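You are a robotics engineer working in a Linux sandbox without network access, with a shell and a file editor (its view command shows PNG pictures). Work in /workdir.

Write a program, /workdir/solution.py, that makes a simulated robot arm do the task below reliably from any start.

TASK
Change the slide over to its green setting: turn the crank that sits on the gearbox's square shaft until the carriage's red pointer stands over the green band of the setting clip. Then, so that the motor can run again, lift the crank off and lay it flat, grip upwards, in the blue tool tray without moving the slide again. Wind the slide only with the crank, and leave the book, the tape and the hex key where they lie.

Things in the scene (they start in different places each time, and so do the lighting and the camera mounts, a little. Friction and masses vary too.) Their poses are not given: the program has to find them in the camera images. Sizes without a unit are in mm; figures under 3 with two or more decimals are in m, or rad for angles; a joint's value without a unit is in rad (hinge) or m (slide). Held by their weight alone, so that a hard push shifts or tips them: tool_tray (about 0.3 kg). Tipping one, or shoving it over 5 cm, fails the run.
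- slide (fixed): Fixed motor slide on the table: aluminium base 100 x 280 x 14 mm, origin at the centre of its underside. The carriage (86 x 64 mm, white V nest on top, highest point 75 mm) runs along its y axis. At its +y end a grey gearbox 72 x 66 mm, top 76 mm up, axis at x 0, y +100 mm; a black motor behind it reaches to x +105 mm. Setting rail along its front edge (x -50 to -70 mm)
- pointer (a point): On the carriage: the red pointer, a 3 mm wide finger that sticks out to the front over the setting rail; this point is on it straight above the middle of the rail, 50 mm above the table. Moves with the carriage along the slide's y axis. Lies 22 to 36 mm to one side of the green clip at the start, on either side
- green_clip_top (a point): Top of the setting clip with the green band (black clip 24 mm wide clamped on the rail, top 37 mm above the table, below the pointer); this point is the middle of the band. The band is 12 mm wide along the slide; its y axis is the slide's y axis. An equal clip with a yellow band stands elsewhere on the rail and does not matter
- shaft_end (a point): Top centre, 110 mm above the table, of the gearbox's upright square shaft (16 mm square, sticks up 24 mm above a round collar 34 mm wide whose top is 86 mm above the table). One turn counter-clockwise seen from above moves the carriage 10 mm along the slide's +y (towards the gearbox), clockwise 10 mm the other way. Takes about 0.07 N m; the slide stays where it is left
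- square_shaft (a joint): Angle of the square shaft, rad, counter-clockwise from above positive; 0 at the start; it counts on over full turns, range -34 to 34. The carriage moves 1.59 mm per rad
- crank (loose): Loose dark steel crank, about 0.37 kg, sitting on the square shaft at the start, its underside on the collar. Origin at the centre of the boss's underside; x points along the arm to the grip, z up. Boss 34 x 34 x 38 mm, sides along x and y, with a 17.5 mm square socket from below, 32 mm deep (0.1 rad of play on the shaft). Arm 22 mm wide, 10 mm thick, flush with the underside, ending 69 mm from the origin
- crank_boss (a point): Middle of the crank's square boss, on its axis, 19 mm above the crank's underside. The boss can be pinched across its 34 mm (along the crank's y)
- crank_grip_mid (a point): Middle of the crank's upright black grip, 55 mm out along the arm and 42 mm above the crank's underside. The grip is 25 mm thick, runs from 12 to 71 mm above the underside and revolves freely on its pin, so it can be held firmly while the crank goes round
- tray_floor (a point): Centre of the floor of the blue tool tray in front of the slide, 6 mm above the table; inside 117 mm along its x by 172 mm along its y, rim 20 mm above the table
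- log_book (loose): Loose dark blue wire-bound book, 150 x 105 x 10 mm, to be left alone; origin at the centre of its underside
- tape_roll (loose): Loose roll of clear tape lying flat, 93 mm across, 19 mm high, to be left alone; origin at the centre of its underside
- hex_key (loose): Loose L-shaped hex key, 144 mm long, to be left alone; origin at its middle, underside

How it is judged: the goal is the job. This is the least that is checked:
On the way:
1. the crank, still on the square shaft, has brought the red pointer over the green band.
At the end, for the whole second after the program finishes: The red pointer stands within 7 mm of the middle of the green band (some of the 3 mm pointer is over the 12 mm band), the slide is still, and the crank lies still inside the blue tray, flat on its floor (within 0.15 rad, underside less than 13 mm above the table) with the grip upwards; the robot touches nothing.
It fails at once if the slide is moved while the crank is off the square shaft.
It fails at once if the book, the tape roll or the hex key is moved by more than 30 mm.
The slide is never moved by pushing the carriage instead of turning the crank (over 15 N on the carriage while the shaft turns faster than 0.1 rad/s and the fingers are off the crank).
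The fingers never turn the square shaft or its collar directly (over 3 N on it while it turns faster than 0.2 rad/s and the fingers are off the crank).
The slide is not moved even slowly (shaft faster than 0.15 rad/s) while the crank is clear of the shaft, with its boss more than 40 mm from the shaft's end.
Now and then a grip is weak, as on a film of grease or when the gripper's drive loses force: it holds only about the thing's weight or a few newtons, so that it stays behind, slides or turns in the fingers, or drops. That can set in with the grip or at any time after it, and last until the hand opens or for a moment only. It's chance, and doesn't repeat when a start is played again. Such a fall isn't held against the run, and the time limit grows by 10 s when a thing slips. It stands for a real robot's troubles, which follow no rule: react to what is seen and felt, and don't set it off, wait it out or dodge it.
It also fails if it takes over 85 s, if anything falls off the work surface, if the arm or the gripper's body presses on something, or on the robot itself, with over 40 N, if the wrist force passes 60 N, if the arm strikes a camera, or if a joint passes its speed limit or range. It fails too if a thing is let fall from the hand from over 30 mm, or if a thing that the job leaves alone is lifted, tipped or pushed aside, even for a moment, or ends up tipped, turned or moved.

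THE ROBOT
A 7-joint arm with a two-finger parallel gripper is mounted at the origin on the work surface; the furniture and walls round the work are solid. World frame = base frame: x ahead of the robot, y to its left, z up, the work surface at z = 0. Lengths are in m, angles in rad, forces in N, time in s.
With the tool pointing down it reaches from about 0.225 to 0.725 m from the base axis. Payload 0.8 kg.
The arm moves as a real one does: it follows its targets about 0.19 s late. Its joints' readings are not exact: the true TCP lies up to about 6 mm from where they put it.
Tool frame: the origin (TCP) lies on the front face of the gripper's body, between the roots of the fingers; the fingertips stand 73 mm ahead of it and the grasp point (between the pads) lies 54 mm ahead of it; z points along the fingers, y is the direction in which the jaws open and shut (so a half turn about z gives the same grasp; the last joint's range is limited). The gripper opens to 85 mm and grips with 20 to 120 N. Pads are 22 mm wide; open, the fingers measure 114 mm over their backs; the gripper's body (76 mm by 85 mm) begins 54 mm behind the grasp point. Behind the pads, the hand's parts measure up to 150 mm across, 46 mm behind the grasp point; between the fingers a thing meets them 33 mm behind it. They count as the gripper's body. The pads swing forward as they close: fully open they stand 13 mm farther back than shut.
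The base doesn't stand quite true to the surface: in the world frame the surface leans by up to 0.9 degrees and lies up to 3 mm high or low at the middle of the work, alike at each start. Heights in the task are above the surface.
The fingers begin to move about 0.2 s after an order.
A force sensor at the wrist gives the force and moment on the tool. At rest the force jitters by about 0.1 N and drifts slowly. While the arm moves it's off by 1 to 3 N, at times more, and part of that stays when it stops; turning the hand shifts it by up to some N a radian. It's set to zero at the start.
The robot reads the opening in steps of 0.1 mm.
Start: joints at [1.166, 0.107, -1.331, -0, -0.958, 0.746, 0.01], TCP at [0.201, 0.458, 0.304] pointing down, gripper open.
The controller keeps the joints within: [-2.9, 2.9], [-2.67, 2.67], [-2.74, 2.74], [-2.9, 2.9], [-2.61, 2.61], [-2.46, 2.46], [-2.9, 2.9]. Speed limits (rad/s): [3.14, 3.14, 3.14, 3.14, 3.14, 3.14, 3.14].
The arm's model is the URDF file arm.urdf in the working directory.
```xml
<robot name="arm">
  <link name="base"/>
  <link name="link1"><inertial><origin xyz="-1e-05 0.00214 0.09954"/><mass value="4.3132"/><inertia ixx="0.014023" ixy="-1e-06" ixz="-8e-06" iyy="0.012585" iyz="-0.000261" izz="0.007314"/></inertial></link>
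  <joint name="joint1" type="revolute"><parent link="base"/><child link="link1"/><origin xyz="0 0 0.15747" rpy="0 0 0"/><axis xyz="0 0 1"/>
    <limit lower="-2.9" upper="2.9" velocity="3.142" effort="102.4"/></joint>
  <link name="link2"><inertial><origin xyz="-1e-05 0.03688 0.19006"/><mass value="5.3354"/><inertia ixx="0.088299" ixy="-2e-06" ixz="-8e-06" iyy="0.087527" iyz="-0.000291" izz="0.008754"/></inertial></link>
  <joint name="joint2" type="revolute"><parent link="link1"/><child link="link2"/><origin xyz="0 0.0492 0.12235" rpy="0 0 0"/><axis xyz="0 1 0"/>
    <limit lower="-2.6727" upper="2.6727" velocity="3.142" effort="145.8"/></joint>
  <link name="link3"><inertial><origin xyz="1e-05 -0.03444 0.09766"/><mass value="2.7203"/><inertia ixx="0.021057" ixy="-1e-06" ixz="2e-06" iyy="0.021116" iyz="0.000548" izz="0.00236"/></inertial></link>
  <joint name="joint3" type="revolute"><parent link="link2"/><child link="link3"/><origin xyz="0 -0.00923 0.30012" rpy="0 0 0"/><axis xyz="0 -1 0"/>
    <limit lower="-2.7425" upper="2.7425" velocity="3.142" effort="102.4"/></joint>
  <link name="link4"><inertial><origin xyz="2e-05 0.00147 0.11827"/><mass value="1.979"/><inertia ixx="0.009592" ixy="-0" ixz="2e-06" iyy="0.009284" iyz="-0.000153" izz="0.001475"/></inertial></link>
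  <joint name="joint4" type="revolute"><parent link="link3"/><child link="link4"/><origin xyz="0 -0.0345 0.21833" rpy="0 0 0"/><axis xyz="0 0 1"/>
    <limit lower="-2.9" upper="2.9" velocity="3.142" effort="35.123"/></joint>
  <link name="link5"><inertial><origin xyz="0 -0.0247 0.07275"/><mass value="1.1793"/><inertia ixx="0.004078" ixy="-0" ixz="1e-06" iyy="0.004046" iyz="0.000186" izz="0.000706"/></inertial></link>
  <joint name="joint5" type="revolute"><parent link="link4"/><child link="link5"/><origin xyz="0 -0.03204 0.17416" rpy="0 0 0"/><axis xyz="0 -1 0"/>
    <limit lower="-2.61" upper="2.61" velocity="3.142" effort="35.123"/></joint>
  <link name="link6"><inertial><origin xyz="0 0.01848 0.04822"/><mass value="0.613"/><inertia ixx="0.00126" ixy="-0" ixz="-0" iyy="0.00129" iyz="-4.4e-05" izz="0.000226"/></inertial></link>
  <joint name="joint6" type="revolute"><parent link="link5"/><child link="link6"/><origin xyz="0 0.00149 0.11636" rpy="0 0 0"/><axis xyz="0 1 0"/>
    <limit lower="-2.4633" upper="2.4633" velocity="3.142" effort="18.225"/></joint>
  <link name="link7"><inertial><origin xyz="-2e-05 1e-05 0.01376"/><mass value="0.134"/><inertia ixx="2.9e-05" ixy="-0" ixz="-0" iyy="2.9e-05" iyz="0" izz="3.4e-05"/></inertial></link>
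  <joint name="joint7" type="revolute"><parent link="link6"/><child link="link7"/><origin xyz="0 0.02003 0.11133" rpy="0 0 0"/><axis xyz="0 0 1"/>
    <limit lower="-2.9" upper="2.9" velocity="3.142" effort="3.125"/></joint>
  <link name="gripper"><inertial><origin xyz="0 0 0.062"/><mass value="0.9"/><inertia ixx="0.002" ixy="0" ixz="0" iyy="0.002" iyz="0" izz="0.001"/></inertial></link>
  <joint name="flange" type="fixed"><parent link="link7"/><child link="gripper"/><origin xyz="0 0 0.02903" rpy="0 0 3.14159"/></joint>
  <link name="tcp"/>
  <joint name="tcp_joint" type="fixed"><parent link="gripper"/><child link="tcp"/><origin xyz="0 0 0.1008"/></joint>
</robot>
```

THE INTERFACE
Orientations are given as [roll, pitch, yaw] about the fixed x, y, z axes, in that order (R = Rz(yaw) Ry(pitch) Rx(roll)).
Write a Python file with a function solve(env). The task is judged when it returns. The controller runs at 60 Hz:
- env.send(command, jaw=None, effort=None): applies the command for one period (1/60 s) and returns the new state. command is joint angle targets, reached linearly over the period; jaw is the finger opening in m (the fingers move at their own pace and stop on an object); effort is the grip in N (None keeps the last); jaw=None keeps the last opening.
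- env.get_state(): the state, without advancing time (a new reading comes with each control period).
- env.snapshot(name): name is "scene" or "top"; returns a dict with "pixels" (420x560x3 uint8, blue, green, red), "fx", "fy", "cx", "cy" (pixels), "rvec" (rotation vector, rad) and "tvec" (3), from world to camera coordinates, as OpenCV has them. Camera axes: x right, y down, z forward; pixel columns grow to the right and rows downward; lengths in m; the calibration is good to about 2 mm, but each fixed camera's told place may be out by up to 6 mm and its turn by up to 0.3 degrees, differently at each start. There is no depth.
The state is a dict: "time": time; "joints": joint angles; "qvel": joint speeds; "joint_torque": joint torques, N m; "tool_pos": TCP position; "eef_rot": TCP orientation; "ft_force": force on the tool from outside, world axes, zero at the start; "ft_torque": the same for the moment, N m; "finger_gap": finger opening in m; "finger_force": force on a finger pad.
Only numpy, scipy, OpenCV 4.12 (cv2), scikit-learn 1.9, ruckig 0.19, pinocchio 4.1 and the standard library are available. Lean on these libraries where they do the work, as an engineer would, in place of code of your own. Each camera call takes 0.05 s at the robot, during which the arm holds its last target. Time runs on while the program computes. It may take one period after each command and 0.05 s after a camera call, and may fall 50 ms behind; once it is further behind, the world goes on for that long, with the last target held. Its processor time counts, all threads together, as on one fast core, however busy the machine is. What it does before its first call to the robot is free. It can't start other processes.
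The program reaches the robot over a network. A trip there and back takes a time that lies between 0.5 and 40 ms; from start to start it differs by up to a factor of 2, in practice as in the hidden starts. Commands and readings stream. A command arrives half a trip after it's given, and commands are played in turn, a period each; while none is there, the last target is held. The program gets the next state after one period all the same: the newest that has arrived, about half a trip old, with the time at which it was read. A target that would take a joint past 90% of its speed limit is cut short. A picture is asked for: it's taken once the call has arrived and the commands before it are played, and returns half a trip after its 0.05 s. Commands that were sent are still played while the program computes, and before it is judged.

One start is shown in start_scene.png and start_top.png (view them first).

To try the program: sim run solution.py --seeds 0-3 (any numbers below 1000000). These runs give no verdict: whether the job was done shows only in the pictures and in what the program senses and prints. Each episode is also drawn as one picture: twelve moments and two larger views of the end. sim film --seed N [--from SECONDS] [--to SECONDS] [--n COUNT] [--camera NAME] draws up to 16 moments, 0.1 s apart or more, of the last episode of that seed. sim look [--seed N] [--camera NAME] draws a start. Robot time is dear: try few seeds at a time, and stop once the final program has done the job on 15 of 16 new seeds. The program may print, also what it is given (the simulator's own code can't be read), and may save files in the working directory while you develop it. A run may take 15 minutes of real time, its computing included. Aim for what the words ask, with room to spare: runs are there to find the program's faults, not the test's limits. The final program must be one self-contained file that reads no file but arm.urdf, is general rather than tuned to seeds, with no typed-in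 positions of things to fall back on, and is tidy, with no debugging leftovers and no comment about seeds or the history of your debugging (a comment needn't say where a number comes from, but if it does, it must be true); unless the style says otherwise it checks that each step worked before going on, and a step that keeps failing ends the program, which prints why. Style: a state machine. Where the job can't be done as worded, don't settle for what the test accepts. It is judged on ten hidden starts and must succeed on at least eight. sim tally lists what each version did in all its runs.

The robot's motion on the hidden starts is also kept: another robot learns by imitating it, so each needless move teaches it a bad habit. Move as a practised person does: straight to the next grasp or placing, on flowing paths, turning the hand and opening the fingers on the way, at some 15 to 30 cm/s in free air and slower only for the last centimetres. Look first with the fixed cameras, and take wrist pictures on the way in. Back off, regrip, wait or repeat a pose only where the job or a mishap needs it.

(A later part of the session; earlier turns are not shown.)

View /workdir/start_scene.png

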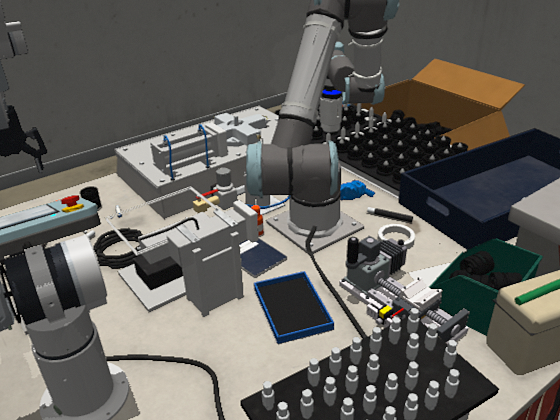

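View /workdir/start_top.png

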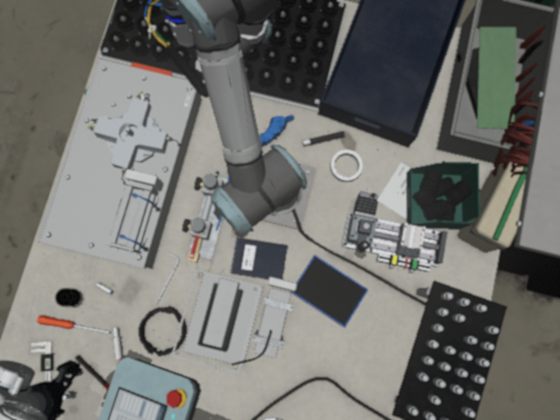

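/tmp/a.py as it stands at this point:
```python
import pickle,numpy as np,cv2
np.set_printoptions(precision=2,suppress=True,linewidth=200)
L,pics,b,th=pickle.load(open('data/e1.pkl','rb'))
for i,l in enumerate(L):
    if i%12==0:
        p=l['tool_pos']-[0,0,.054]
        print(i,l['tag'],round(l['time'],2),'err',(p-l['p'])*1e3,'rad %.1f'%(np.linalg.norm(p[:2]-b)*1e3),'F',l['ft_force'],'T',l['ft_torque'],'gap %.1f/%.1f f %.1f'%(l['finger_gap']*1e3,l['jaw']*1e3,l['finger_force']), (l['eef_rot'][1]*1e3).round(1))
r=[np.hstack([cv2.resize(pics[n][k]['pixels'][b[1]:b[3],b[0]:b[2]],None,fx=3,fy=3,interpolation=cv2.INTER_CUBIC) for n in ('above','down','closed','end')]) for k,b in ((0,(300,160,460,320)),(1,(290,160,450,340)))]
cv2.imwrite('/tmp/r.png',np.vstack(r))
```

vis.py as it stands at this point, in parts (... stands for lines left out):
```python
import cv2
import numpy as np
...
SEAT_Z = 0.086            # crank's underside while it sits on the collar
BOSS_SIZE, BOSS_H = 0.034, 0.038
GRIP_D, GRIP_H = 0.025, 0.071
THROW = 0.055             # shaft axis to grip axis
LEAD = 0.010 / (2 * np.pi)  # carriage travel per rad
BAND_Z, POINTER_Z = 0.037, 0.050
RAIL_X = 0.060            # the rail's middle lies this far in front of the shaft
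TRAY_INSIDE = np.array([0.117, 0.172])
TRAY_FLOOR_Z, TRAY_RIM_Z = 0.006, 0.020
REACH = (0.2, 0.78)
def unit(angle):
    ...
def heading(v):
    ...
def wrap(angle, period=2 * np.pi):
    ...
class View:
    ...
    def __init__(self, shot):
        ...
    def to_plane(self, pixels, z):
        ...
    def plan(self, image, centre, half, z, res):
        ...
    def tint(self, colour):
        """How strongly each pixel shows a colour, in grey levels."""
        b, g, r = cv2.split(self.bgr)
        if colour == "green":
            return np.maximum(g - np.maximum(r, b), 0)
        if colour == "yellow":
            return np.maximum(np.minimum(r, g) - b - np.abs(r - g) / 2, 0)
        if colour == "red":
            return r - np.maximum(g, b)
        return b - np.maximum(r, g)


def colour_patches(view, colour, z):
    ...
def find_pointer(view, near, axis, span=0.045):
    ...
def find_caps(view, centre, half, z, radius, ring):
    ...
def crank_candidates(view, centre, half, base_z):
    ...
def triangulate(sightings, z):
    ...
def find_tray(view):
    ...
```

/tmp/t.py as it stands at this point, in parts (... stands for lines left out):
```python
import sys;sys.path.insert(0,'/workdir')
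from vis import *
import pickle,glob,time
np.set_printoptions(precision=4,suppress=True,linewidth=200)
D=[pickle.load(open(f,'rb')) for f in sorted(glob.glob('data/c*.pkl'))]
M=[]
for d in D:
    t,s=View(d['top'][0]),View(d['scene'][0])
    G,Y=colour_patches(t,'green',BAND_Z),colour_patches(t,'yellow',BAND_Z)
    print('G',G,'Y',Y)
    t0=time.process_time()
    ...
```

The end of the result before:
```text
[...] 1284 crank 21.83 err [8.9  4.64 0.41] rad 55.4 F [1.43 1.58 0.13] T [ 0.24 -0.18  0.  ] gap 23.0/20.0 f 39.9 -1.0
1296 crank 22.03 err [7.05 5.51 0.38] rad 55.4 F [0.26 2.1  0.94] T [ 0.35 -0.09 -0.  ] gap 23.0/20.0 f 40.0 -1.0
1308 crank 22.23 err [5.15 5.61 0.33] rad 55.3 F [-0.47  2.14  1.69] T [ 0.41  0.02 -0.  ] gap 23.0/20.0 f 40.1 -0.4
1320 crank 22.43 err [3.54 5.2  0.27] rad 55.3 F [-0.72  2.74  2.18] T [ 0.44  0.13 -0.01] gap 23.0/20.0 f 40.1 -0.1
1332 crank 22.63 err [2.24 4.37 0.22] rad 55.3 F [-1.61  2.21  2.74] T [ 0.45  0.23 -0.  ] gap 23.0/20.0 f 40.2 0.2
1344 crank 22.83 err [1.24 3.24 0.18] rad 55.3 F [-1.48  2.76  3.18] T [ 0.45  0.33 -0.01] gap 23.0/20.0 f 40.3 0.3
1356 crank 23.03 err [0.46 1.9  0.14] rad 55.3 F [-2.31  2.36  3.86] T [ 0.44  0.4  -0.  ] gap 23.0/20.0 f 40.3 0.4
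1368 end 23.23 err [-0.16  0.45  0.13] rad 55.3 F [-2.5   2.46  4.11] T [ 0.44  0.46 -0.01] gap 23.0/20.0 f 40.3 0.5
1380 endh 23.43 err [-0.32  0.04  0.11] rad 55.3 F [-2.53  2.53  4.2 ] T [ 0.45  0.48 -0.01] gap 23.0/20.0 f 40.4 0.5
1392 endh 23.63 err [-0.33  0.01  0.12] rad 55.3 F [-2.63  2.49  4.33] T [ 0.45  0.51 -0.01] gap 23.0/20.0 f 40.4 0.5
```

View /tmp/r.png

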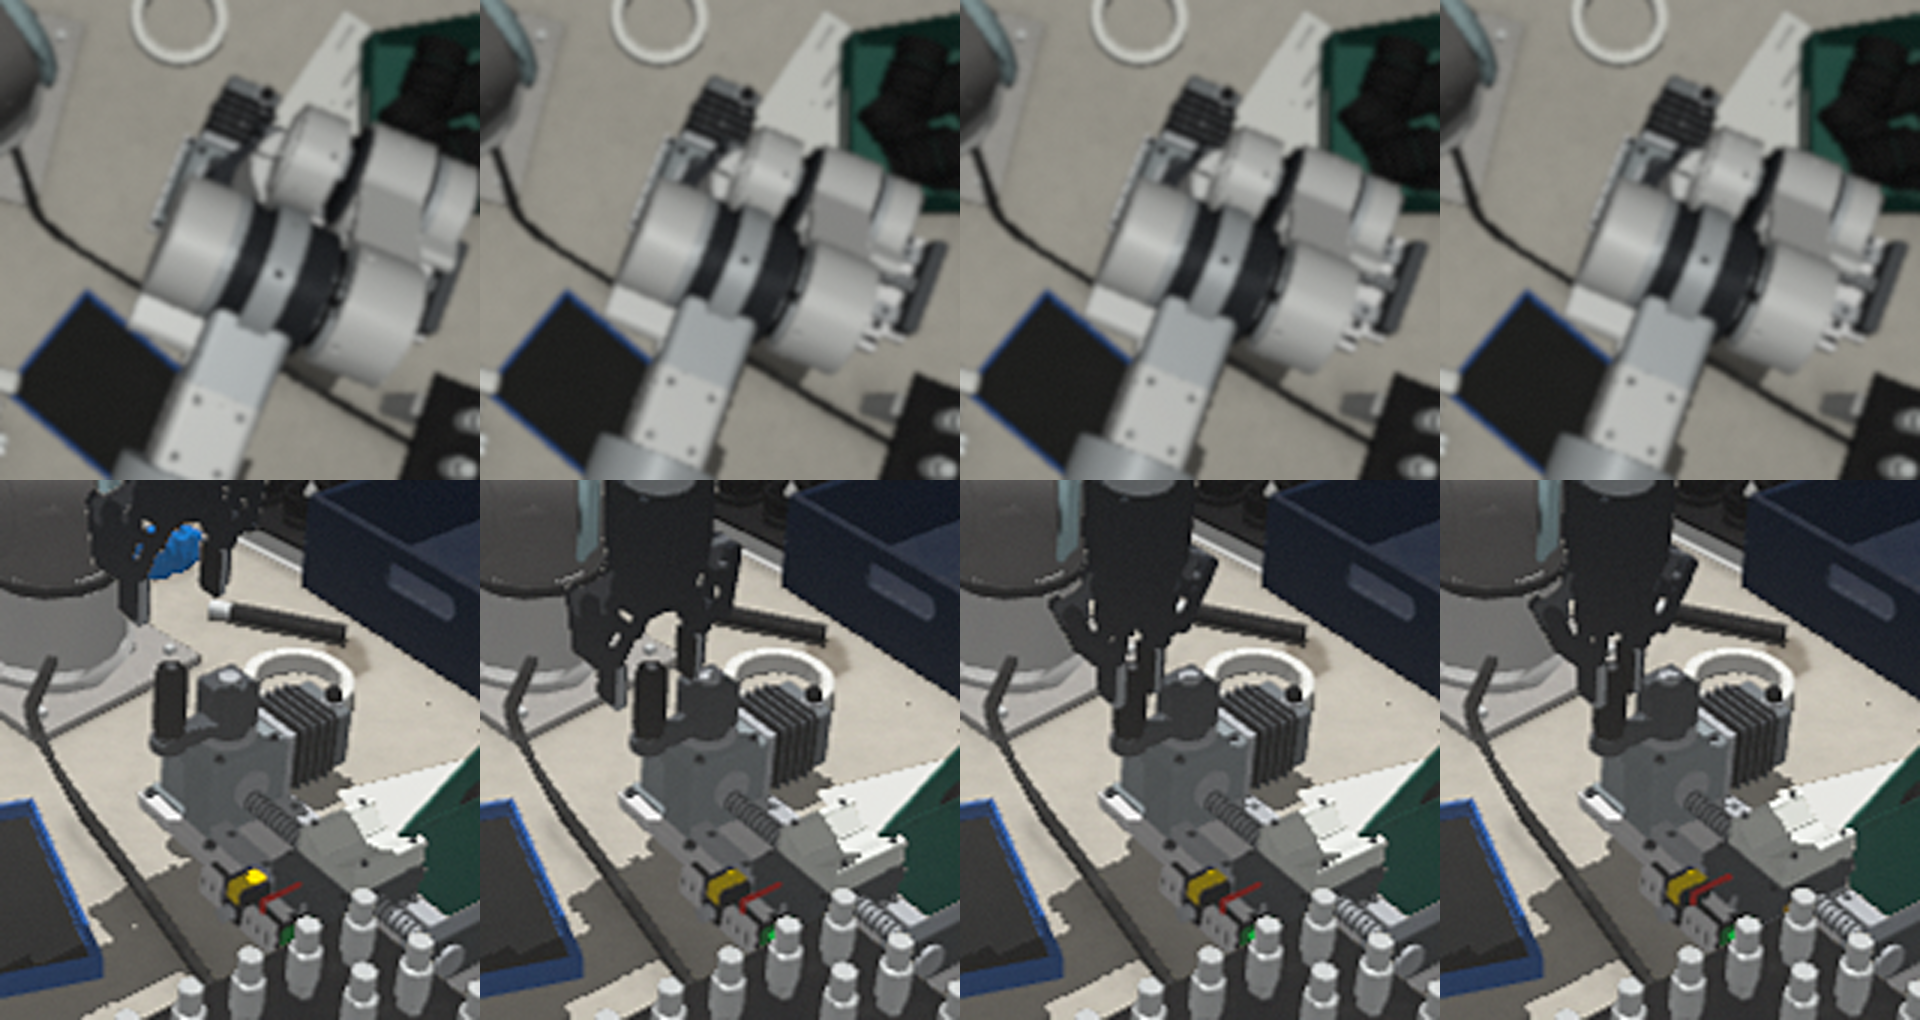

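```bash
cd /workdir; cat > solution.py <<'E'
"""Wind a slide to its green setting with a hand crank, then lay the crank in the tool tray.

The fixed cameras give the shaft, the crank, the tray and the pointer's distance from the green
band. The wrist force takes up what the cameras and the joint readings get wrong. The job itself
is the state machine in class Job: each state does one step, checks it and names the next state.
"""
from collections import Counter, namedtuple

import cv2
import numpy as np
import pinocchio as pin
import ruckig
from scipy.interpolate import BSpline

cv2.setNumThreads(1)

# The things (m). Heights on the crank are above its underside.
SEAT_Z = 0.086                  # the crank's underside while it sits on the collar
THROW = 0.055                   # from the boss's axis to the grip's
BOSS_WIDTH, GRIP_WIDTH = 0.034, 0.025
BOSS_CAP_H, GRIP_CAP_H = 0.039, 0.071   # the bright caps on top of boss and grip
SOCKET_PLAY = 0.1               # rad
LEAD = 0.010 / (2 * np.pi)      # carriage travel per rad of the shaft
BAND_Z, POINTER_Z = 0.037, 0.050
RAIL_TO_SHAFT = 0.060
TRAY_INSIDE = np.array([0.172, 0.117])
TRAY_FLOOR_Z, TRAY_RIM_Z = 0.006, 0.020

# The robot. The hand's position is always that of the grasp point between the pads.
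DT = 1 / 60
GRASP_AHEAD = 0.054
REACH = (0.2, 0.78)
WRIST_RANGE = 2.6               # rad, the part of the last joint's range that is used
WRIST_RATE = 1.8                # rad/s
UP = np.array([0.0, 0.0, 1.0])

# The way the job is done.
CRUISE_Z = 0.31                 # clears the fixtures on the bench
GRIP_HOLD_H = 0.061             # the fingertips pass over the boss while winding
BOSS_HOLD_H, BOSS_HOLD_X = 0.027, 0.008   # towards the arm, where the crank's weight acts
LIFT = 0.045
OPEN = 0.060
WIND_EFFORT, CARRY_EFFORT, LIGHT_EFFORT = 40.0, 80.0, 20.0
WIND_RATE = 2.8                 # rad/s
GIVE = 0.0007                   # m/s that the hand yields per N
SETTING_TOLERANCE = 0.0035
MAX_ENTRIES = 5                 # of any one state

Crank = namedtuple("Crank", "base angle pitch")   # underside of the boss, arm's heading and tilt
Slide = namedtuple("Slide", "green axis pointer boss grip")
Tray = namedtuple("Tray", "centre angle")


class Failure(Exception):
    """The job cannot be finished; the message says why."""


def unit(angle):
    return np.array([np.cos(angle), np.sin(angle), 0.0])


def heading(v):
    return float(np.arctan2(v[1], v[0]))


def wrap(angle, period=2 * np.pi):
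    return (angle + period / 2) % period - period / 2


def at_height(point, z):
    return np.array([point[0], point[1], z])


def spacing(a, b):
    """Horizontal distance."""
    return float(np.hypot(a[0] - b[0], a[1] - b[1]))


def smoothstep(u):
    u = np.clip(u, 0.0, 1.0)
    return u * u * (3 - 2 * u)


# ------------------------------------------------------------------------------------ vision

class View:
    """One calibrated picture; shift corrects the camera's told place."""

    def __init__(self, shot, shift):
        self.bgr = shot["pixels"].astype(np.float32)
        self.grey = cv2.cvtColor(self.bgr, cv2.COLOR_BGR2GRAY)
        K = np.array([[shot["fx"], 0, shot["cx"]], [0, shot["fy"], shot["cy"]], [0, 0, 1]])
        R = cv2.Rodrigues(np.asarray(shot["rvec"], float))[0]
        self.KR = K @ R
        self.eye = -R.T @ np.ravel(shot["tvec"]) + shift

    def grey_at(self, point):
        u, v, w = self.KR @ (point - self.eye)
        return float(cv2.getRectSubPix(self.grey, (1, 1), (u / w, v / w))[0, 0])

    def to_plane(self, pixels, z):
        """The points at height z that the pixels show."""
        pixels = np.asarray(pixels, float)
        rays = np.insert(pixels, 2, 1.0, axis=-1) @ np.linalg.inv(self.KR).T
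        return self.eye + rays * (z - self.eye[2]) / rays[..., 2:]

    def off_ray(self, seen, point):
        """The vector to a point from the line of sight through seen."""
        ray = (seen - self.eye) / np.linalg.norm(seen - self.eye)
        return point - self.eye - ray * (ray @ (point - self.eye))

    def plan(self, image, centre, half, res):
        """The image resampled as a level square round centre: columns are x, rows y."""
        n = int(round(2 * half / res)) + 1
        H = self.KR @ np.c_[[res, 0, 0], [0, res, 0], centre - [half, half, 0] - self.eye]
        return cv2.warpPerspective(image, H, (n, n), flags=cv2.INTER_LINEAR | cv2.WARP_INVERSE_MAP,
                                   borderMode=cv2.BORDER_REPLICATE)

    def tint(self, colour):
        """How strongly each pixel shows a colour, in grey levels."""
        b, g, r = cv2.split(self.bgr)
        if colour == "green":
            tint = g - np.maximum(r, b)
        elif colour == "yellow":
            tint = np.minimum(r, g) - b - np.abs(r - g) / 2
        elif colour == "red":
            tint = r - np.maximum(g, b) - np.abs(g - b)
        else:
            tint = b - np.maximum(r, g)
        return np.maximum(tint, 0)


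def triangulate(sightings, z, z_sd):
    """The point that best fits sightings [(view, point on its line of sight)] and a height z +- z_sd."""
    ray_sd = 0.004
    rows, values = [UP[None] / z_sd], [[z / z_sd]]
    for view, seen in sightings:
        ray = seen - view.eye
        rows.append((np.eye(3) - np.outer(ray, ray) / (ray @ ray)) / ray_sd)
        values.append(rows[-1] @ view.eye)
    return np.linalg.lstsq(np.vstack(rows), np.concatenate(values), rcond=None)[0]


def find_bands(view, colour):
    """Band-sized patches of a colour within reach: [(centre, strength)]."""
    tint = cv2.morphologyEx(view.tint(colour), cv2.MORPH_TOPHAT, np.ones((13, 13), np.uint8))
    count, labels, stats, _ = cv2.connectedComponentsWithStats((tint > 22).astype(np.uint8))
    bands = []
    for label in range(1, count):
        x, y, w, h, area = stats[label]
        if area < 12 or max(w, h) > 20:
            continue
        patch = tint[y:y + h, x:x + w] * (labels[y:y + h, x:x + w] == label)
        m = cv2.moments(np.maximum(patch - 0.4 * patch.max(), 0))
        centre = view.to_plane([x + m["m10"] / m["m00"], y + m["m01"] / m["m00"]], BAND_Z)
        if REACH[0] < np.hypot(*centre[:2]) < REACH[1]:
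            bands.append((centre, float(patch.max())))
    return bands


def find_pointer(view, band, axis):
    """How far the red pointer stands from a band along the slide's axis, or None if it is hidden."""
    half, res = 0.055, 0.001
    red = view.plan(view.tint("red"), at_height(band, POINTER_Z), half, res)
    x, y = np.meshgrid(*[np.linspace(-half, half, len(red))] * 2)
    along, across = x * axis[0] + y * axis[1], x * axis[1] - y * axis[0]
    rail = (np.abs(along) < 0.048) & (np.abs(across) < 0.018)
    red = (red - np.median(red[rail])) * rail
    peak = np.unravel_index(cv2.GaussianBlur(red, (0, 0), 1.5).argmax(), red.shape)
    if red[peak] < 15:
        return None
    weight = np.maximum(red - 0.4 * red[peak], 0) * (np.abs(along - along[peak]) < 0.006)
    return float((weight * along).sum() / weight.sum())


def find_caps(view, centre, half, radius, ring):
    """Bright discs with a dark ring round them, level with centre: [(point, contrast)]."""
    res = 0.001
    image = view.plan(view.grey, centre, half, res)
    n, r, k = len(image), int(np.ceil(ring / res)), int(round(radius / res)) + 2
    core = cv2.GaussianBlur(image, (0, 0), 0.4 * radius / res)
    padded = cv2.copyMakeBorder(image, r, r, r, r, cv2.BORDER_REPLICATE)
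    corners = [np.round(r + ring / res * unit(a)[:2]).astype(int) for a in np.arange(12) * np.pi / 6]
    around = np.stack([padded[j:j + n, i:i + n] for i, j in corners])
    ground = around.mean(axis=0) + around.std(axis=0)
    contrast = (core - ground) / (core + 20)
    peaks = (contrast > 0.05) & (contrast == cv2.dilate(contrast, np.ones((9, 9), np.uint8)))
    disc = np.hypot(*np.mgrid[-k:k + 1, -k:k + 1]) <= k
    caps = []
    for j, i in sorted(zip(*np.nonzero(peaks)), key=lambda p: -contrast[p])[:40]:
        spot = np.array([i, j], float)
        for _ in range(3):
            patch = cv2.getRectSubPix(image, disc.shape, tuple(spot))
            m = cv2.moments(np.maximum(patch - (core[j, i] + ground[j, i]) / 2, 0) * disc)
            if m["m00"] > 0:
                spot += np.array([m["m10"], m["m01"]]) / m["m00"] - k
        caps.append((centre + np.r_[spot * res - half, 0], float(contrast[j, i])))
    return caps


def find_crank_caps(view, base, half):
    """Possible boss caps and grip caps of a crank that stands within half of base."""
    return (find_caps(view, base + BOSS_CAP_H * UP, half, 0.008, 0.0135),
            find_caps(view, base + GRIP_CAP_H * UP, half + THROW, 0.005, 0.009))


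def find_level_cranks(view, base, half):
    """Cranks that stand level at base's height: [(boss cap, grip cap)], the likeliest first."""
    bosses, grips = find_crank_caps(view, base, half)
    found = []
    for grip, grip_contrast in grips:
        stem = max(view.grey_at(grip - depth * UP) for depth in (0.035, 0.045, 0.055))
        darkness = 1 - stem / (view.grey_at(grip) + 1)
        for boss, boss_contrast in bosses:
            misfit = abs(spacing(boss, grip) - THROW)
            if misfit < 0.005 and darkness > 0.15:
                found.append((boss_contrast + grip_contrast + darkness - 40 * misfit, boss, grip))
    return [(boss, grip) for _, boss, grip in sorted(found, key=lambda f: -f[0])]


def crank_from_caps(boss, grip):
    rise = GRIP_CAP_H - BOSS_CAP_H
    angle = heading(grip - boss)
    pitch = np.arctan2(grip[2] - boss[2], spacing(boss, grip)) - np.arctan2(rise, THROW)
    return Crank(boss - BOSS_CAP_H * (np.cos(pitch) * UP - np.sin(pitch) * unit(angle)), angle, pitch)


def find_fallen_crank(views, before, near):
    """A crank that stands roughly upright at any height, from caps that were not there before."""
    fresh = []
    for view, old in zip(views, before):
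        fresh.append([[cap for cap in caps if abs(view.grey_at(cap[0]) - old.grey_at(cap[0])) > 8]
                      for caps in find_crank_caps(view, at_height(near, 0.02), 0.16)])
    matched = []
    for from_above, from_side in zip(*fresh):
        matched.append([])
        for a, a_contrast in from_above:
            for b, b_contrast in from_side:
                if spacing(a, b) < 0.15:
                    point = triangulate(list(zip(views, (a, b))), a[2], 1.0)
                    if np.linalg.norm(views[0].off_ray(a, point)) < 0.002:
                        matched[-1].append((point, a_contrast + b_contrast))
    found = []
    for boss, boss_contrast in matched[0]:
        for grip, grip_contrast in matched[1]:
            misfit = abs(np.linalg.norm(grip - boss) - np.hypot(THROW, GRIP_CAP_H - BOSS_CAP_H))
            crank = crank_from_caps(boss, grip)
            if misfit < 0.005 and abs(crank.pitch) < 0.6 and -0.008 < crank.base[2] < SEAT_Z + 0.03:
                found.append((boss_contrast + grip_contrast - 40 * misfit, crank))
    return max(found, key=lambda f: f[0])[1] if found else None


def find_slide(view):
    """The slide: a green and a yellow band on a rail, the pointer near them, the crank behind."""
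    yellows = find_bands(view, "yellow")
    pairs = [(a + b, green, yellow) for green, a in find_bands(view, "green") for yellow, b in yellows
             if 0.022 < spacing(green, yellow) < 0.16]
    for _, green, yellow in sorted(pairs, key=lambda p: -p[0])[:3]:
        options = []
        for axis in (unit(heading(yellow - green)), unit(heading(green - yellow))):
            pointer = find_pointer(view, green, axis)
            if pointer is None:
                break
            back = np.cross(axis, UP)
            region = at_height(green + 0.14 * axis + RAIL_TO_SHAFT * back, SEAT_Z)
            options += [Slide(green, axis, pointer, boss, grip)
                        for boss, grip in find_level_cranks(view, region, 0.09)[:1]
                        if abs((boss - green) @ back - RAIL_TO_SHAFT) < 0.012]
        if len(options) == 1:
            return options[0]
    return None


def find_tray(view):
    """The tray, as the hollow blue outline of the right size."""
    blue = view.tint("blue")
    for level in (45, 32, 22, 15):
        contours, _ = cv2.findContours((blue > level).astype(np.uint8), cv2.RETR_EXTERNAL,
                                       cv2.CHAIN_APPROX_SIMPLE)
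        for contour in contours:
            if len(contour) < 12:
                continue
            outline = view.to_plane(contour[:, 0], TRAY_RIM_Z / 2)[:, :2].astype(np.float32)
            centre, size, degrees = cv2.minAreaRect(outline)
            walls = np.sort(size)[::-1] - TRAY_INSIDE
            if np.all((walls > 0) & (walls < 0.045)) and REACH[0] < np.hypot(*centre) < REACH[1]:
                tray = Tray(at_height(centre, TRAY_FLOOR_Z), np.radians(degrees + 90 * (size[1] > size[0])))
                if view.plan(blue, tray.centre, 0.02, 0.004).mean() < level / 2:
                    return tray
    return None


# ------------------------------------------------------------------------------------ motion

def time_law(sections, accel):
    """Jerk-limited progress, one value a period, over sections [(end, speed limit)] from rest to rest."""
    planner, job = ruckig.Ruckig(1), ruckig.InputParameter(1)
    job.max_acceleration, job.max_jerk = [accel], [8 * accel]
    clock = DT
    for (end, limit), (_, next_limit) in zip(sections, sections[1:] + [(None, 0.0)]):
        job.max_velocity, job.target_position = [limit], [end]
        job.target_velocity = [min(limit, next_limit)]
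        piece = ruckig.Trajectory(1)
        planner.calculate(job, piece)
        while clock < piece.duration:
            yield piece.at_time(clock)[0][0]
            clock += DT
        clock -= piece.duration
        job.current_position, job.current_velocity = job.target_position, job.target_velocity
    yield sections[-1][0]


class Arm:
    """The hand, pointing down, commanded by position and yaw."""

    def __init__(self, env):
        self.env = env
        self.model = pin.buildModelFromUrdf("arm.urdf")
        self.data = self.model.createData()
        self.tcp = self.model.getFrameId("tcp")
        self.state = env.get_state()
        self.q = np.array(self.state["joints"], float)
        self.posture = self.q.copy()
        self.target = self.position
        self.yaw = float(self.state["eef_rot"][2])
        rotation = pin.rpy.rpyToMatrix(np.asarray(self.state["eef_rot"], float))
        self.lean = pin.log3(rotation @ pin.rpy.rpyToMatrix(np.pi, 0, self.yaw).T)
        self.jaw = self.effort = None
        self.smoothed = np.array(self.state["ft_force"], float)
        self.zero = self.smoothed.copy()

    @property
    def position(self):
        return np.asarray(self.state["tool_pos"], float) - GRASP_AHEAD * UP

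    @property
    def force(self):
        return self.smoothed - self.zero

    @property
    def gap(self):
        return self.state["finger_gap"]

    @property
    def jaw_axis(self):
        return unit(self.yaw + np.pi / 2)

    def tare(self):
        self.zero = self.smoothed.copy()

    def holds(self, width):
        return abs(self.gap - width) < 0.005

    def nearest_yaw(self, yaw, place):
        """Of the half-turn equivalents of a yaw, the nearest that the wrist can take at a place."""
        options = [self.yaw + wrap(yaw - self.yaw, np.pi) + k * np.pi for k in (0, -1, 1)]
        return next(y for y in options if abs(heading(place) - y) < WRIST_RANGE)

    def step(self, target=None, yaw=None):
        """Command one period. The joints' spare freedom keeps the arm near its first posture."""
        if target is not None:
            self.target = np.array(target, float)
        if yaw is not None:
            self.yaw = yaw
        self.lean *= 0.93
        rotation = pin.exp3(self.lean) @ pin.rpy.rpyToMatrix(np.pi, 0, self.yaw)
        pull = 0.03 * (self.posture - self.q) * [0, 1, 1, 1, 1, 1, 0]
        for _ in range(2):
            J = pin.computeFrameJacobian(self.model, self.data, self.q, self.tcp, pin.LOCAL_WORLD_ALIGNED)
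            pose = pin.updateFramePlacement(self.model, self.data, self.tcp)
            error = np.r_[self.target + GRASP_AHEAD * UP - pose.translation,
                          pin.log3(rotation @ pose.rotation.T)]
            self.q += pull + J.T @ np.linalg.solve(J @ J.T + 1e-5 * np.eye(6), error - J @ pull)
            pull = np.zeros(7)
        self.state = self.env.send(self.q.copy(), jaw=self.jaw, effort=self.effort)
        self.smoothed += 0.35 * (self.state["ft_force"] - self.smoothed)

    def stop(self):
        """Stay where the hand is, not where it was last sent."""
        self.step(self.position)

    def travel(self, points, yaw=None, speed=0.28, leave=None, arrive=None, turn=(0.0, 0.85), watch=None):
        """Follow a smooth curve guided by points; False if watch() calls it off.

        leave and arrive are (length, speed) of slow stretches at the ends; the hand turns to yaw
        between the two fractions of the way in turn.
        """
        guide = np.array([self.target, *points])
        degree = min(2, len(guide) - 1)
        knots = np.r_[[0] * degree, np.linspace(0, 1, len(guide) - degree + 1), [1] * degree]
        curve = BSpline(knots, guide, degree)(np.linspace(0, 1, 400))
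        arc = np.r_[0, np.cumsum(np.linalg.norm(np.diff(curve, axis=0), axis=1))]
        length, first_yaw = max(arc[-1], 1e-4), self.yaw
        swing = 0.0 if yaw is None else yaw - first_yaw
        speed = min(speed, WRIST_RATE * length * (turn[1] - turn[0]) / (1.5 * abs(swing) + 1e-6))
        sections = [(leave[0], min(leave[1], speed))] if leave else []
        if arrive and length > 2 * arrive[0]:
            sections += [(length - arrive[0], speed), (length, min(arrive[1], speed))]
        else:
            sections += [(length, speed)]
        for s in time_law(sections, 0.8):
            self.step([np.interp(s, arc, c) for c in curve.T],
                      first_yaw + swing * smoothstep((s / length - turn[0]) / (turn[1] - turn[0])))
            if watch and watch():
                return False
        return True

    def pinch(self, width, effort):
        """Close on a thing, letting it centre the hand between the pads; True if it is held."""
        self.effort = effort
        gaps = []
        for _ in range(int(1.6 / DT)):
            self.jaw = max(self.jaw - 0.08 * DT, width - 0.016)
            self.step(self.target + self.jaw_axis * (self.force @ self.jaw_axis) * 2 * GIVE * DT)
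            gaps.append(self.gap)
            shut = len(gaps) > 6 and self.gap < width + 0.003 and gaps[-6] - self.gap < 0.0003
            if shut and abs(self.force @ self.jaw_axis) < 4:
                break
        return self.holds(width)

    def let_go(self):
        """Open; returns when a move begun now will find the pads clear."""
        self.jaw = OPEN
        for _ in range(8):
            self.step()


# ------------------------------------------------------------------------------------ the job

class Job:
    """The state machine. Places are kept as the cameras see them; offset takes them to the arm."""

    def __init__(self, env):
        self.env = env
        self.arm = Arm(env)
        self.entries = Counter()
        self.shifts = {"top": np.zeros(3), "scene": np.zeros(3)}
        self.offset = np.zeros(3)
        self.offset_cov = np.diag([0.004 ** 2, 0.004 ** 2, 0])
        self.first_views = self.slide = self.tray = self.crank = self.shaft = None
        self.pointer_bias = None        # the scene camera's reading of the pointer less the top one's
        self.angle = self.goal = None   # the crank's heading, counted on over full turns
        self.direction = None
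        self.is_set = False
        self.hold_h = BOSS_HOLD_H

    def run(self):
        state = self.survey
        while state:
            self.entries[state.__name__] += 1
            if self.entries[state.__name__] > MAX_ENTRIES:
                raise Failure(f"the step '{state.__name__}' keeps failing")
            state = state()

    def report(self, message):
        print(f"{self.arm.state['time']:5.1f} s  {message}")

    def mishap(self, message):
        self.report(message)
        return self.look_again

    def look(self, camera):
        return View(self.env.snapshot(camera), self.shifts[camera])

    def learn_offset(self, felt, seen):
        """Kalman update of the offset from a place felt with the pads, true only across the jaws."""
        axis = self.arm.jaw_axis
        gain = self.offset_cov @ axis / (axis @ self.offset_cov @ axis + 0.0015 ** 2)
        self.offset += gain * (axis @ (felt - seen - self.offset))
        self.offset_cov -= np.outer(gain, axis @ self.offset_cov)

    def setting_error(self, scene):
        """The pointer's distance from the middle of the green band, or None if it is hidden."""
        reading = find_pointer(scene, self.slide.green, self.slide.axis)
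        return None if reading is None or self.pointer_bias is None else reading - self.pointer_bias

    def is_seated(self, crank):
        return spacing(crank.base, self.shaft) < 0.005 and abs(crank.base[2] - self.shaft[2]) < 0.01

    def is_stowed(self, crank):
        along, across = unit(self.tray.angle), unit(self.tray.angle + np.pi / 2)
        parts = ((crank.base, BOSS_WIDTH / 2), (crank.base + THROW * unit(crank.angle), GRIP_WIDTH / 2))
        inside = all(np.all(np.abs([(p - self.tray.centre) @ along, (p - self.tray.centre) @ across])
                            < TRAY_INSIDE / 2 - radius + 0.002) for p, radius in parts)
        return inside and abs(crank.pitch) < 0.1 and crank.base[2] < TRAY_FLOOR_Z + 0.008

    def bumped(self):
        return np.linalg.norm(self.arm.force) > 10

    def come_down_on(self, place, yaw, via=()):
        """Bring the open hand down over a thing; False if it meets something."""
        self.arm.jaw = OPEN
        self.arm.tare()
        arrived = self.arm.travel([*via, place + 0.07 * UP, place + 0.02 * UP, place],
                                  self.arm.nearest_yaw(yaw, place), arrive=(0.015, 0.07), watch=self.bumped)
        if not arrived:
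            self.arm.stop()
        return arrived

    # -------------------------------------------------------------------------------- states

    def survey(self):
        """Find the slide, the crank and the tray, and make the two cameras agree."""
        top, scene = self.look("top"), self.look("scene")
        slide = find_slide(top)
        if slide is None:
            self.report("the slide is not found")
            return self.survey
        sightings = {"top": (top, slide.boss)}
        for boss, grip in find_level_cranks(scene, at_height(slide.boss, SEAT_Z), 0.035):
            if spacing(boss, slide.boss) < 0.025 and spacing(grip - boss, slide.grip - slide.boss) < 0.006:
                sightings["scene"] = (scene, boss)
                break
        cap = triangulate(sightings.values(), SEAT_Z + BOSS_CAP_H, 0.003)
        shifts = {name: view.off_ray(seen, cap) for name, (view, seen) in sightings.items()}
        for name, shift in shifts.items():
            sightings[name][0].eye += shift
        self.tray = find_tray(top) or find_tray(scene)
        if self.tray is None:
            self.report("the tray is not found")
            return self.survey

        self.shifts.update(shifts)
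        self.first_views = (top, scene)
        self.slide = slide._replace(green=slide.green + shifts["top"])
        self.shaft = cap - BOSS_CAP_H * UP
        self.angle = heading(slide.grip - slide.boss)
        self.crank = Crank(self.shaft, self.angle, 0.0)
        reading = find_pointer(scene, self.slide.green, slide.axis)
        if reading is not None and abs(reading - slide.pointer) < 0.012:
            self.pointer_bias = reading - slide.pointer
        self.goal = self.angle - slide.pointer / LEAD - np.sign(slide.pointer) * SOCKET_PLAY
        self.report(f"the pointer stands {1000 * slide.pointer:+.1f} mm from the green band")
        return self.take_grip

    def take_grip(self):
        """Pinch the grip with the jaws along the crank's arm, so that closing does not swing it."""
        arm = self.arm
        grip = self.shaft + THROW * unit(self.angle) + GRIP_HOLD_H * UP
        place, via = grip + self.offset, []
        if spacing(arm.target, place) > 0.25:
            via = [at_height(arm.target + u * (place - arm.target), CRUISE_Z) for u in (0.25, 0.85)]
        if not self.come_down_on(place, self.angle + np.pi / 2, via):
            return self.mishap("the hand met something on its way to the grip")
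        if not arm.pinch(GRIP_WIDTH, WIND_EFFORT):
            return self.mishap("the fingers missed the grip")
        self.learn_offset(arm.position, grip)
        return self.wind

    def wind(self):
        """Carry the grip round, moving the circle's centre to wherever the crank pulls it.

        The grip revolves on its pin, so the hand turns meanwhile to the yaw it needs for the boss.
        """
        arm = self.arm
        first_angle, first_yaw = self.angle, arm.yaw
        sweep, self.direction = abs(self.goal - self.angle), np.sign(self.goal - self.angle)
        swing = arm.nearest_yaw(self.goal - self.direction * SOCKET_PLAY / 2, self.shaft) - first_yaw
        rate = min(WIND_RATE, WRIST_RATE * sweep / (1.5 * abs(swing) + 1e-6))
        centre = arm.target - THROW * unit(self.angle)
        for turned in time_law([(sweep, rate)], 4.0):
            outward = unit(heading(arm.position - centre))
            centre += outward * (arm.force @ outward) * GIVE * DT
            self.angle = first_angle + self.direction * turned
            arm.step(centre + THROW * unit(self.angle), first_yaw + swing * smoothstep(turned / sweep))
            if not arm.holds(GRIP_WIDTH):
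                return self.mishap("the grip slipped out of the fingers")
            if np.linalg.norm(arm.force) > 35:
                arm.stop()
                return self.mishap("the crank binds")
        self.learn_offset(centre, self.shaft)
        self.crank = Crank(self.shaft, self.angle, 0.0)
        return self.check_setting

    def check_setting(self):
        """Read the pointer before letting go. If it is hidden, the counted turns have to do."""
        error = self.setting_error(self.look("scene"))
        if error is None:
            self.report("wound by the counted turns; the pointer is hidden")
        elif abs(error) > SETTING_TOLERANCE:
            return self.mishap(f"the pointer is still {1000 * error:+.1f} mm off")
        else:
            self.report(f"wound; the pointer stands {1000 * error:+.1f} mm from the band's middle")
        self.is_set = True
        return self.shift_to_boss

    def boss_hold(self):
        crank = self.crank
        along = np.cos(crank.pitch) * unit(crank.angle) + np.sin(crank.pitch) * UP
        upward = np.cos(crank.pitch) * UP - np.sin(crank.pitch) * unit(crank.angle)
        return crank.base + BOSS_HOLD_X * along + BOSS_HOLD_H * upward + self.offset

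    def shift_to_boss(self):
        """Slide the opened fingers from the grip along the arm and down beside the boss."""
        arm, place = self.arm, self.boss_hold()
        arm.let_go()
        if not arm.travel([at_height(place, arm.target[2]), place], speed=0.15,
                          watch=lambda: arm.gap > BOSS_WIDTH and self.bumped()):
            arm.stop()
            return self.mishap("the hand met something on its way to the boss")
        arm.tare()
        return self.pinch_boss

    def reach_boss(self):
        """Come down on the boss from above, wherever the crank stands."""
        place, via = self.boss_hold(), []
        if spacing(self.arm.target, place) > 0.05:
            via = [at_height(place, max(self.arm.target[2] - 0.03, place[2] + 0.1))]
        if not self.come_down_on(place, self.crank.angle, via):
            return self.mishap("the hand met something on its way to the boss")
        return self.pinch_boss

    def pinch_boss(self):
        if not self.arm.pinch(BOSS_WIDTH, CARRY_EFFORT):
            return self.mishap("the fingers missed the boss")
        return self.carry

    def carry(self):
        """Lift the crank straight up and swing it, low, to just over the middle of the tray."""
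        arm, start = self.arm, self.arm.target
        swing = arm.nearest_yaw(self.tray.angle, self.tray.centre) - arm.yaw
        swing -= np.clip(swing, -0.3, 0.3)
        angle = self.crank.angle + swing
        self.crank = Crank(self.tray.centre - 0.012 * unit(angle), angle, 0.0)
        end = self.boss_hold() + (0.012 + (start[2] - BOSS_HOLD_H > SEAT_Z / 2) * 0.0) * UP
        top = start[2] + LIFT
        guide = [at_height(start, top - 0.02), at_height(start, top + 0.008),
                 at_height(start + 0.5 * (end - start), top), at_height(end, (top + end[2]) / 2 + 0.015), end]
        arrived = arm.travel(guide, arm.yaw + swing, speed=0.25, leave=(0.025, 0.09), arrive=(0.008, 0.04),
                             turn=(0.16, 0.92),
                             watch=lambda: not arm.holds(BOSS_WIDTH) or np.linalg.norm(arm.force) > 15)
        if arrived:
            return self.set_down
        if not arm.holds(BOSS_WIDTH):
            return self.mishap("the crank slipped out of the fingers")
        arm.stop()
        self.report("the crank caught on something")
        return self.set_down

    def set_down(self):
        """Lower the crank until its weight is taken off the hand."""
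        arm = self.arm
        lowest = TRAY_FLOOR_Z + BOSS_HOLD_H - 0.012
        while arm.force[2] < 1.5:
            if not arm.holds(BOSS_WIDTH):
                return self.mishap("the crank slipped out of the fingers")
            if arm.position[2] < lowest:
                return self.mishap("the tray's floor was not felt")
            arm.step(arm.target - 0.025 * DT * UP)
        arm.stop()
        return self.look_again

    def look_again(self):
        """Let go, rise clear and see whether the crank is in the tray or on the shaft."""
        arm = self.arm
        arm.let_go()
        arm.travel([arm.target + 0.02 * UP, arm.target + 0.085 * UP], speed=0.22)
        scene = self.look("scene")
        for base, half, is_there in ((self.tray.centre, 0.09, self.is_stowed), (self.shaft, 0.02, self.is_seated)):
            for caps in find_level_cranks(scene, base, half)[:1]:
                crank = crank_from_caps(*caps)
                if is_there(crank):
                    self.crank = crank
                    return self.decide
        return self.search

    def search(self):
        """Draw the arm back out of the top camera's view and look with both cameras."""
        arm, near = self.arm, self.arm.target
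        aside = at_height(0.3 * unit(heading(self.tray.centre) - 0.15), CRUISE_Z - 0.06)
        if spacing(arm.target, aside) > 0.01:
            arm.travel([at_height(arm.target, aside[2]), aside], arm.nearest_yaw(arm.yaw, aside))
        else:
            near = (self.shaft + self.tray.centre) / 2
        views = (self.look("top"), self.look("scene"))
        seated = [crank for crank in (crank_from_caps(*caps) for caps in find_level_cranks(views[0], self.shaft, 0.02))
                  if self.is_seated(crank)]
        crank = seated[0] if seated else find_fallen_crank(views, self.first_views, near)
        if crank is None:
            self.report("no upright crank is seen")
            return self.search
        self.crank = crank
        return self.decide

    def decide(self):
        """Go on from wherever the crank was seen."""
        error = self.setting_error(self.look("scene"))
        if self.is_seated(self.crank):
            if error is not None:
                self.angle = self.goal + error / LEAD
            self.angle += wrap(self.crank.angle - self.angle)
            self.is_set = abs(self.goal - self.angle) * LEAD < SETTING_TOLERANCE / 2
            return self.reach_boss if self.is_set else self.take_grip
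        if not self.is_set:
            raise Failure("the crank came off the shaft before the slide was set")
        if not self.is_stowed(self.crank):
            return self.reach_boss
        if error is not None and abs(error) > 2 * SETTING_TOLERANCE:
            raise Failure(f"the crank is in the tray, but the pointer is {1000 * error:+.1f} mm off")
        self.report("done: the slide is set and the crank lies in the tray")
        return None


def solve(env):
    try:
        Job(env).run()
    except Failure as failure:
        print(f"Stopped: {failure}.")
E
cat > /tmp/t.py <<'E'
import sys;sys.path.insert(0,'/workdir')
from solution import *
import pickle,glob,time
np.set_printoptions(precision=4,suppress=True,linewidth=200)
class Env:
    def __init__(s,d):s.d=d
    def get_state(s):return s.d['state']
    def snapshot(s,c):return s.d[c][0]
for f in sorted(glob.glob('data/c*.pkl')):
    j=Job(Env(pickle.load(open(f,'rb'))));t=time.process_time();n=j.survey();t=time.process_time()-t
    ts=find_tray(j.first_views[1])
    print(n.__name__,round(t,3),j.shaft,j.shifts['scene']*1e3,j.pointer_bias,round(wrap(j.angle-heading(j.slide.axis)-np.pi/2),3),j.tray.centre,round(j.tray.angle%np.pi,3),(ts.centre-j.tray.centre)*1e3,round(ts.angle%np.pi,3))
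E
python /tmp/t.py
```

```text
  0.0 s  the pointer stands +34.7 mm from the green band
take_grip 0.094 [ 0.5782 -0.2064  0.0856] [-2.3427  3.9898 -0.1027] -0.001219131232331798 -0.015 [ 0.406 -0.166  0.006] 1.021 [7.4878 4.9119 0.    ] 1.02
  0.0 s  the pointer stands +22.0 mm from the green band
take_grip 0.074 [ 0.6075 -0.2542  0.0851] [0.656  0.9208 1.4653] -0.0006015339409967055 0.04 [ 0.413  -0.1682  0.006 ] 0.873 [6.9228 8.8076 0.    ] 0.874
  0.0 s  the pointer stands +26.0 mm from the green band
take_grip 0.069 [ 0.5958 -0.2474  0.0851] [ 3.1278 -2.3003  2.434 ] -0.0005676629696718255 0.042 [ 0.4149 -0.1638  0.006 ] 0.94 [6.3943 8.5695 0.    ] 0.936
  0.0 s  the pointer stands +34.2 mm from the green band
take_grip 0.062 [ 0.5769 -0.2531  0.0863] [ 1.4035 -2.5373  0.0935] 0.0008802240756726407 -0.034 [ 0.4115 -0.1611  0.006 ] 0.874 [7.6622 6.4743 0.    ] 0.874
  0.0 s  the pointer stands +27.7 mm from the green band
take_grip 0.053 [ 0.6048 -0.238   0.086 ] [-0.6219  0.8041 -0.2629] -0.00031060203731807234 0.033 [ 0.4129 -0.1691  0.006 ] 1.008 [6.5068 5.7632 0.    ] 1.014
  0.0 s  the pointer stands -28.3 mm from the green band
take_grip 0.051 [ 0.6016 -0.2211  0.086 ] [-0.1226  0.2156 -0.0125] 0.0006298166049395135 -0.008 [ 0.409  -0.1576  0.006 ] 0.978 [5.6758 5.9242 0.    ] 0.986
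  0.0 s  the pointer stands -31.2 mm from the green band
take_grip 0.05 [ 0.5959 -0.2457  0.0871] [-0.217  -2.2753 -1.6789] 0.0016125402554131377 -0.03 [ 0.4048 -0.1546  0.006 ] 1.003 [8.911  8.1449 0.    ] 0.999
  0.0 s  the pointer stands +29.0 mm from the green band
take_grip 0.059 [ 0.6002 -0.217   0.0847] [1.7992 0.2358 2.5304] -0.0013810853083484342 0.042 [ 0.4168 -0.1601  0.006 ] 0.915 [5.0034 7.683  0.    ] 0.903
  0.0 s  the slide is not found
Traceback (most recent call last):
  File "/tmp/t.py", line 11, in <module>
    ts=find_tray(j.first_views[1])
                 ~~~~~~~~~~~~~^^^
TypeError: 'NoneType' object is not subscriptable
```

```bash
cd /workdir; python - <<'E'
s=open('solution.py').read()
def R(a,b):
    global s
    assert s.count(a)==1,(a,s.count(a));s=s.replace(a,b)
R('''[(boss cap, grip cap)], the likeliest first."""''','''[Caps], the likeliest first."""''')
R('''found.append((boss_contrast + grip_contrast + darkness - 40 * misfit, boss, grip))
    return [(boss, grip) for _, boss, grip in sorted(found, key=lambda f: -f[0])]''','''found.append(Caps(boss, grip, boss_contrast + grip_contrast + darkness - 40 * misfit))
    return sorted(found, key=lambda caps: -caps.score)''')
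R('''Slide = namedtuple("Slide", "green axis pointer boss grip")''','''Caps = namedtuple("Caps", "boss grip score")
Slide = namedtuple("Slide", "green axis pointer caps")''')
R('''            options += [Slide(green, axis, pointer, boss, grip)
                        for boss, grip in find_level_cranks(view, region, 0.09)[:1]
                        if abs((boss - green) @ back - RAIL_TO_SHAFT) < 0.012]
        if len(options) == 1:
            return options[0]''','''            options += [Slide(green, axis, pointer, caps) for caps in find_level_cranks(view, region, 0.09)
                        if abs((caps.boss - green) @ back - RAIL_TO_SHAFT) < 0.012]
        if options:
            return max(options, key=lambda slide: slide.caps.score)''')
R('''        sightings = {"top": (top, slide.boss)}
        for boss, grip in find_level_cranks(scene, at_height(slide.boss, SEAT_Z), 0.035):
            if spacing(boss, slide.boss) < 0.025 and spacing(grip - boss, slide.grip - slide.boss) < 0.006:
                sightings["scene"] = (scene, boss)''','''        boss, grip, _ = slide.caps
        sightings = {"top": (top, boss)}
        for caps in find_level_cranks(scene, at_height(boss, SEAT_Z), 0.035):
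            if spacing(caps.boss, boss) < 0.025 and spacing(caps.grip - caps.boss, grip - boss) < 0.006:
                sightings["scene"] = (scene, caps.boss)''')
R("heading(slide.grip - slide.boss)","heading(grip - boss)")
s=s.replace("crank_from_caps(*caps)","crank_from_caps(caps.boss, caps.grip)")
R("TRAY_RIM_Z / 2)","TRAY_RIM_Z)")
R("(0.012 + (start[2] - BOSS_HOLD_H > SEAT_Z / 2) * 0.0) * UP","0.010 * UP")
R("        self.hold_h = BOSS_HOLD_H\n","")
open('solution.py','w').write(s)
E
python /tmp/t.py
cat > devtail.py <<'E'

import pickle,os,time as _t
class Rec:
    def __init__(s,env): s.env=env;s.L=[];s.pics=[];s.job=None
    def get_state(s): return s.env.get_state()
    def snapshot(s,c):
        p=s.env.snapshot(c);s.pics.append((c,s.env.get_state()['time'],p));return p
    def send(s,q,jaw=None,effort=None):
        j=s.job;tag=getattr(j,'cur','')
        jaw=FAULT(s,tag,jaw)
        st=s.env.send(q,jaw=jaw,effort=effort)
        s.L.append(dict(st,p=j.arm.target.copy(),yaw=j.arm.yaw,jaw=jaw,tag=tag,zero=j.arm.zero.copy(),q=q));return st
def FAULT(r,tag,jaw): return jaw
def solve(env):
    r=Rec(env);j=Job(r);r.job=j
    st=j.survey;seq=[]
    try:
        while st:
            j.cur=st.__name__;j.entries[j.cur]+=1;seq.append(f"{j.cur}@{j.arm.state['time']:.1f}")
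            if j.entries[j.cur]>MAX_ENTRIES: raise Failure(j.cur)
            st=st()
    except Failure as f: print('Stopped',f)
    finally:
        print(' '.join(seq));print('offset',(j.offset*1e3).round(1),'shaft',j.shaft.round(4),'crank-tray',((j.crank.base-j.tray.centre)*1e3).round(1),round(wrap(j.crank.angle-j.tray.angle,np.pi),2))
        n=f'data/r{int(_t.time()*1000)%10**8}.pkl';print(n)
        pickle.dump(dict(L=r.L,pics=r.pics,shifts=j.shifts,shaft=j.shaft,tray=tuple(j.tray),green=j.slide.green,axis=j.slide.axis,bias=j.pointer_bias),open(n,'wb'))
E
cat > /tmp/a.py <<'E'
import pickle,numpy as np,sys
np.set_printoptions(precision=1,suppress=True,linewidth=200,floatmode='fixed')
d=pickle.load(open(sys.argv[1],'rb'));k=int(sys.argv[2]);t0,t1=map(float,sys.argv[3:5])
for i,l in enumerate(d['L']):
    if i%k==0 and t0<l['time']<t1:
        p=l['tool_pos']-[0,0,.054]
        print(l['tag'],'%.2f'%l['time'],p*1e3,'e',(p-l['p'])*1e3,'y%.2f'%l['yaw'],'F',l['ft_force']-l['zero'],'T',l['ft_torque']*100,'gap %.1f/%.0f f %.0f'%(l['finger_gap']*1e3,(l['jaw'] or 0)*1e3,l['finger_force']))
E
cat solution.py devtail.py > dev.py; sim run dev.py --seeds 0-1
```

```text
  0.0 s  the pointer stands +34.7 mm from the green band
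take_grip 0.078 [ 0.5782 -0.2064  0.0856] [-2.3427  3.9898 -0.1027] -0.001219131232331798 -0.015 [ 0.4061 -0.1651  0.006 ] 1.021 [-1.1393 -2.5749  0.    ] 1.02
  0.0 s  the pointer stands +22.0 mm from the green band
take_grip 0.075 [ 0.6075 -0.2542  0.0851] [0.656  0.9208 1.4653] -0.0006015339409967055 0.04 [ 0.4131 -0.1671  0.006 ] 0.873 [-1.8933  0.9075  0.    ] 0.874
  0.0 s  the pointer stands +26.0 mm from the green band
take_grip 0.066 [ 0.5958 -0.2474  0.0851] [ 3.1278 -2.3003  2.434 ] -0.0005676629696718255 0.042 [ 0.4149 -0.1629  0.006 ] 0.94 [-2.2317  0.8107  0.    ] 0.936
  0.0 s  the pointer stands +34.2 mm from the green band
take_grip 0.06 [ 0.5769 -0.2531  0.0863] [ 1.4035 -2.5373  0.0935] 0.0008802240756726407 -0.034 [ 0.4116 -0.1603  0.006 ] 0.874 [-0.9623 -1.116   0.    ] 0.874
  0.0 s  the pointer stands +27.7 mm from the green band
take_grip 0.055 [ 0.6048 -0.238   0.086 ] [-0.6219  0.8041 -0.2629] -0.00031060203731807234 0.033 [ 0.4129 -0.1681  0.006 ] 1.008 [-1.9554 -1.5519  0.    ] 1.014
  0.0 s  the pointer stands -28.3 mm from the green band
take_grip 0.051 [ 0.6016 -0.2211  0.086 ] [-0.1226  0.2156 -0.0125] 0.0006298166049395135 -0.008 [ 0.4089 -0.1568  0.006 ] 0.978 [-2.8654 -1.559   0.    ] 0.986
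  0.0 s  the pointer stands -31.2 mm from the green band
take_grip 0.056 [ 0.5959 -0.2457  0.0871] [-0.217  -2.2753 -1.6789] 0.0016125402554131377 -0.03 [ 0.4048 -0.1539  0.006 ] 1.003 [0.668  0.8857 0.    ] 0.999
  0.0 s  the pointer stands +29.0 mm from the green band
take_grip 0.061 [ 0.6002 -0.217   0.0847] [1.7992 0.2358 2.5304] -0.0013810853083484342 0.042 [ 0.4168 -0.1591  0.006 ] 0.915 [-3.9904 -0.1846  0.    ] 0.903
  0.0 s  the pointer stands -27.8 mm from the green band
take_grip 0.056 [ 0.58   -0.2104  0.087 ] [-1.606   0.0574 -1.9824] 0.0010975939192604985 -0.012 [ 0.4123 -0.1618  0.006 ] 1.054 [ 0.1276 -1.2117  0.    ] 1.053
  0.0 s  the pointer stands +20.8 mm from the green band
take_grip 0.067 [ 0.6104 -0.2535  0.0868] [-1.5285  0.4125 -1.7858] 0.0004187635294805904 -0.021 [ 0.4164 -0.168   0.006 ] 0.917 [-1.6566 -0.4462  0.    ] 0.91
  0.0 s  the pointer stands -35.0 mm from the green band
take_grip 0.058 [ 0.5976 -0.2429  0.0855] [ 1.8487 -1.4416  1.4691] -0.001745828003722319 -0.016 [ 0.4184 -0.1628  0.006 ] 0.924 [-3.5592 -1.121   0.    ] 0.929
  0.0 s  the pointer stands -35.3 mm from the green band
take_grip 0.067 [ 0.5844 -0.2419  0.0852] [0.7323 0.709  1.3589] 0.00033882520968443047 0.015 [ 0.401  -0.1561  0.006 ] 1.071 [ 0.3643 -1.1079  0.    ] 1.069
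seed 0: ran (18.68 s, 0.18 s of it while the program computed)
  peaks (forces smoothed over 0.04 s; joint_speed as a share of its limit): {'wrist_N': 11.47, 'joint_speed': 0.29}
  printed:
      0.0 s  the pointer stands +22.0 mm from the green band
     10.5 s  wound; the pointer stands -0.2 mm from the band's middle
     17.1 s  done: the slide is set and the crank lies in the tray
    survey@0.0 take_grip@0.0 wind@4.7 check_setting@10.5 shift_to_boss@10.5 pinch_boss@11.5 carry@12.1 set_down@14.2 look_again@14.8 search@15.8 decide@17.1
    offset [-1.7 -1.5  0. ] shaft [ 0.6075 -0.2542  0.0851] crank-tray [ -5.5 -10.4   2.4] 0.31
    data/r14974972.pkl
seed 1: ran (19.86 s, 0.11 s of it while the program computed)
  peaks (forces smoothed over 0.04 s; joint_speed as a share of its limit): {'wrist_N': 12.96, 'joint_speed': 0.42}
  printed:
      0.0 s  the pointer stands +34.7 mm from the green band
     13.2 s  wound; the pointer stands +0.0 mm from the band's middle
     18.4 s  done: the slide is set and the crank lies in the tray
    survey@0.0 take_grip@0.0 wind@4.5 check_setting@13.2 shift_to_boss@13.2 pinch_boss@14.2 carry@14.8 set_down@16.9 look_again@17.5 decide@18.4
    offset [ 1.6 -2.5  0. ] shaft [ 0.5783 -0.2064  0.0856] crank-tray [-9.4 -6.9  0. ] -0.23
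    data/r14976309.pkl
seed 0 drawn, picture: /workdir/pics/film_15_0.png
seed 1 drawn, picture: /workdir/pics/film_15_1.png
2 run
```

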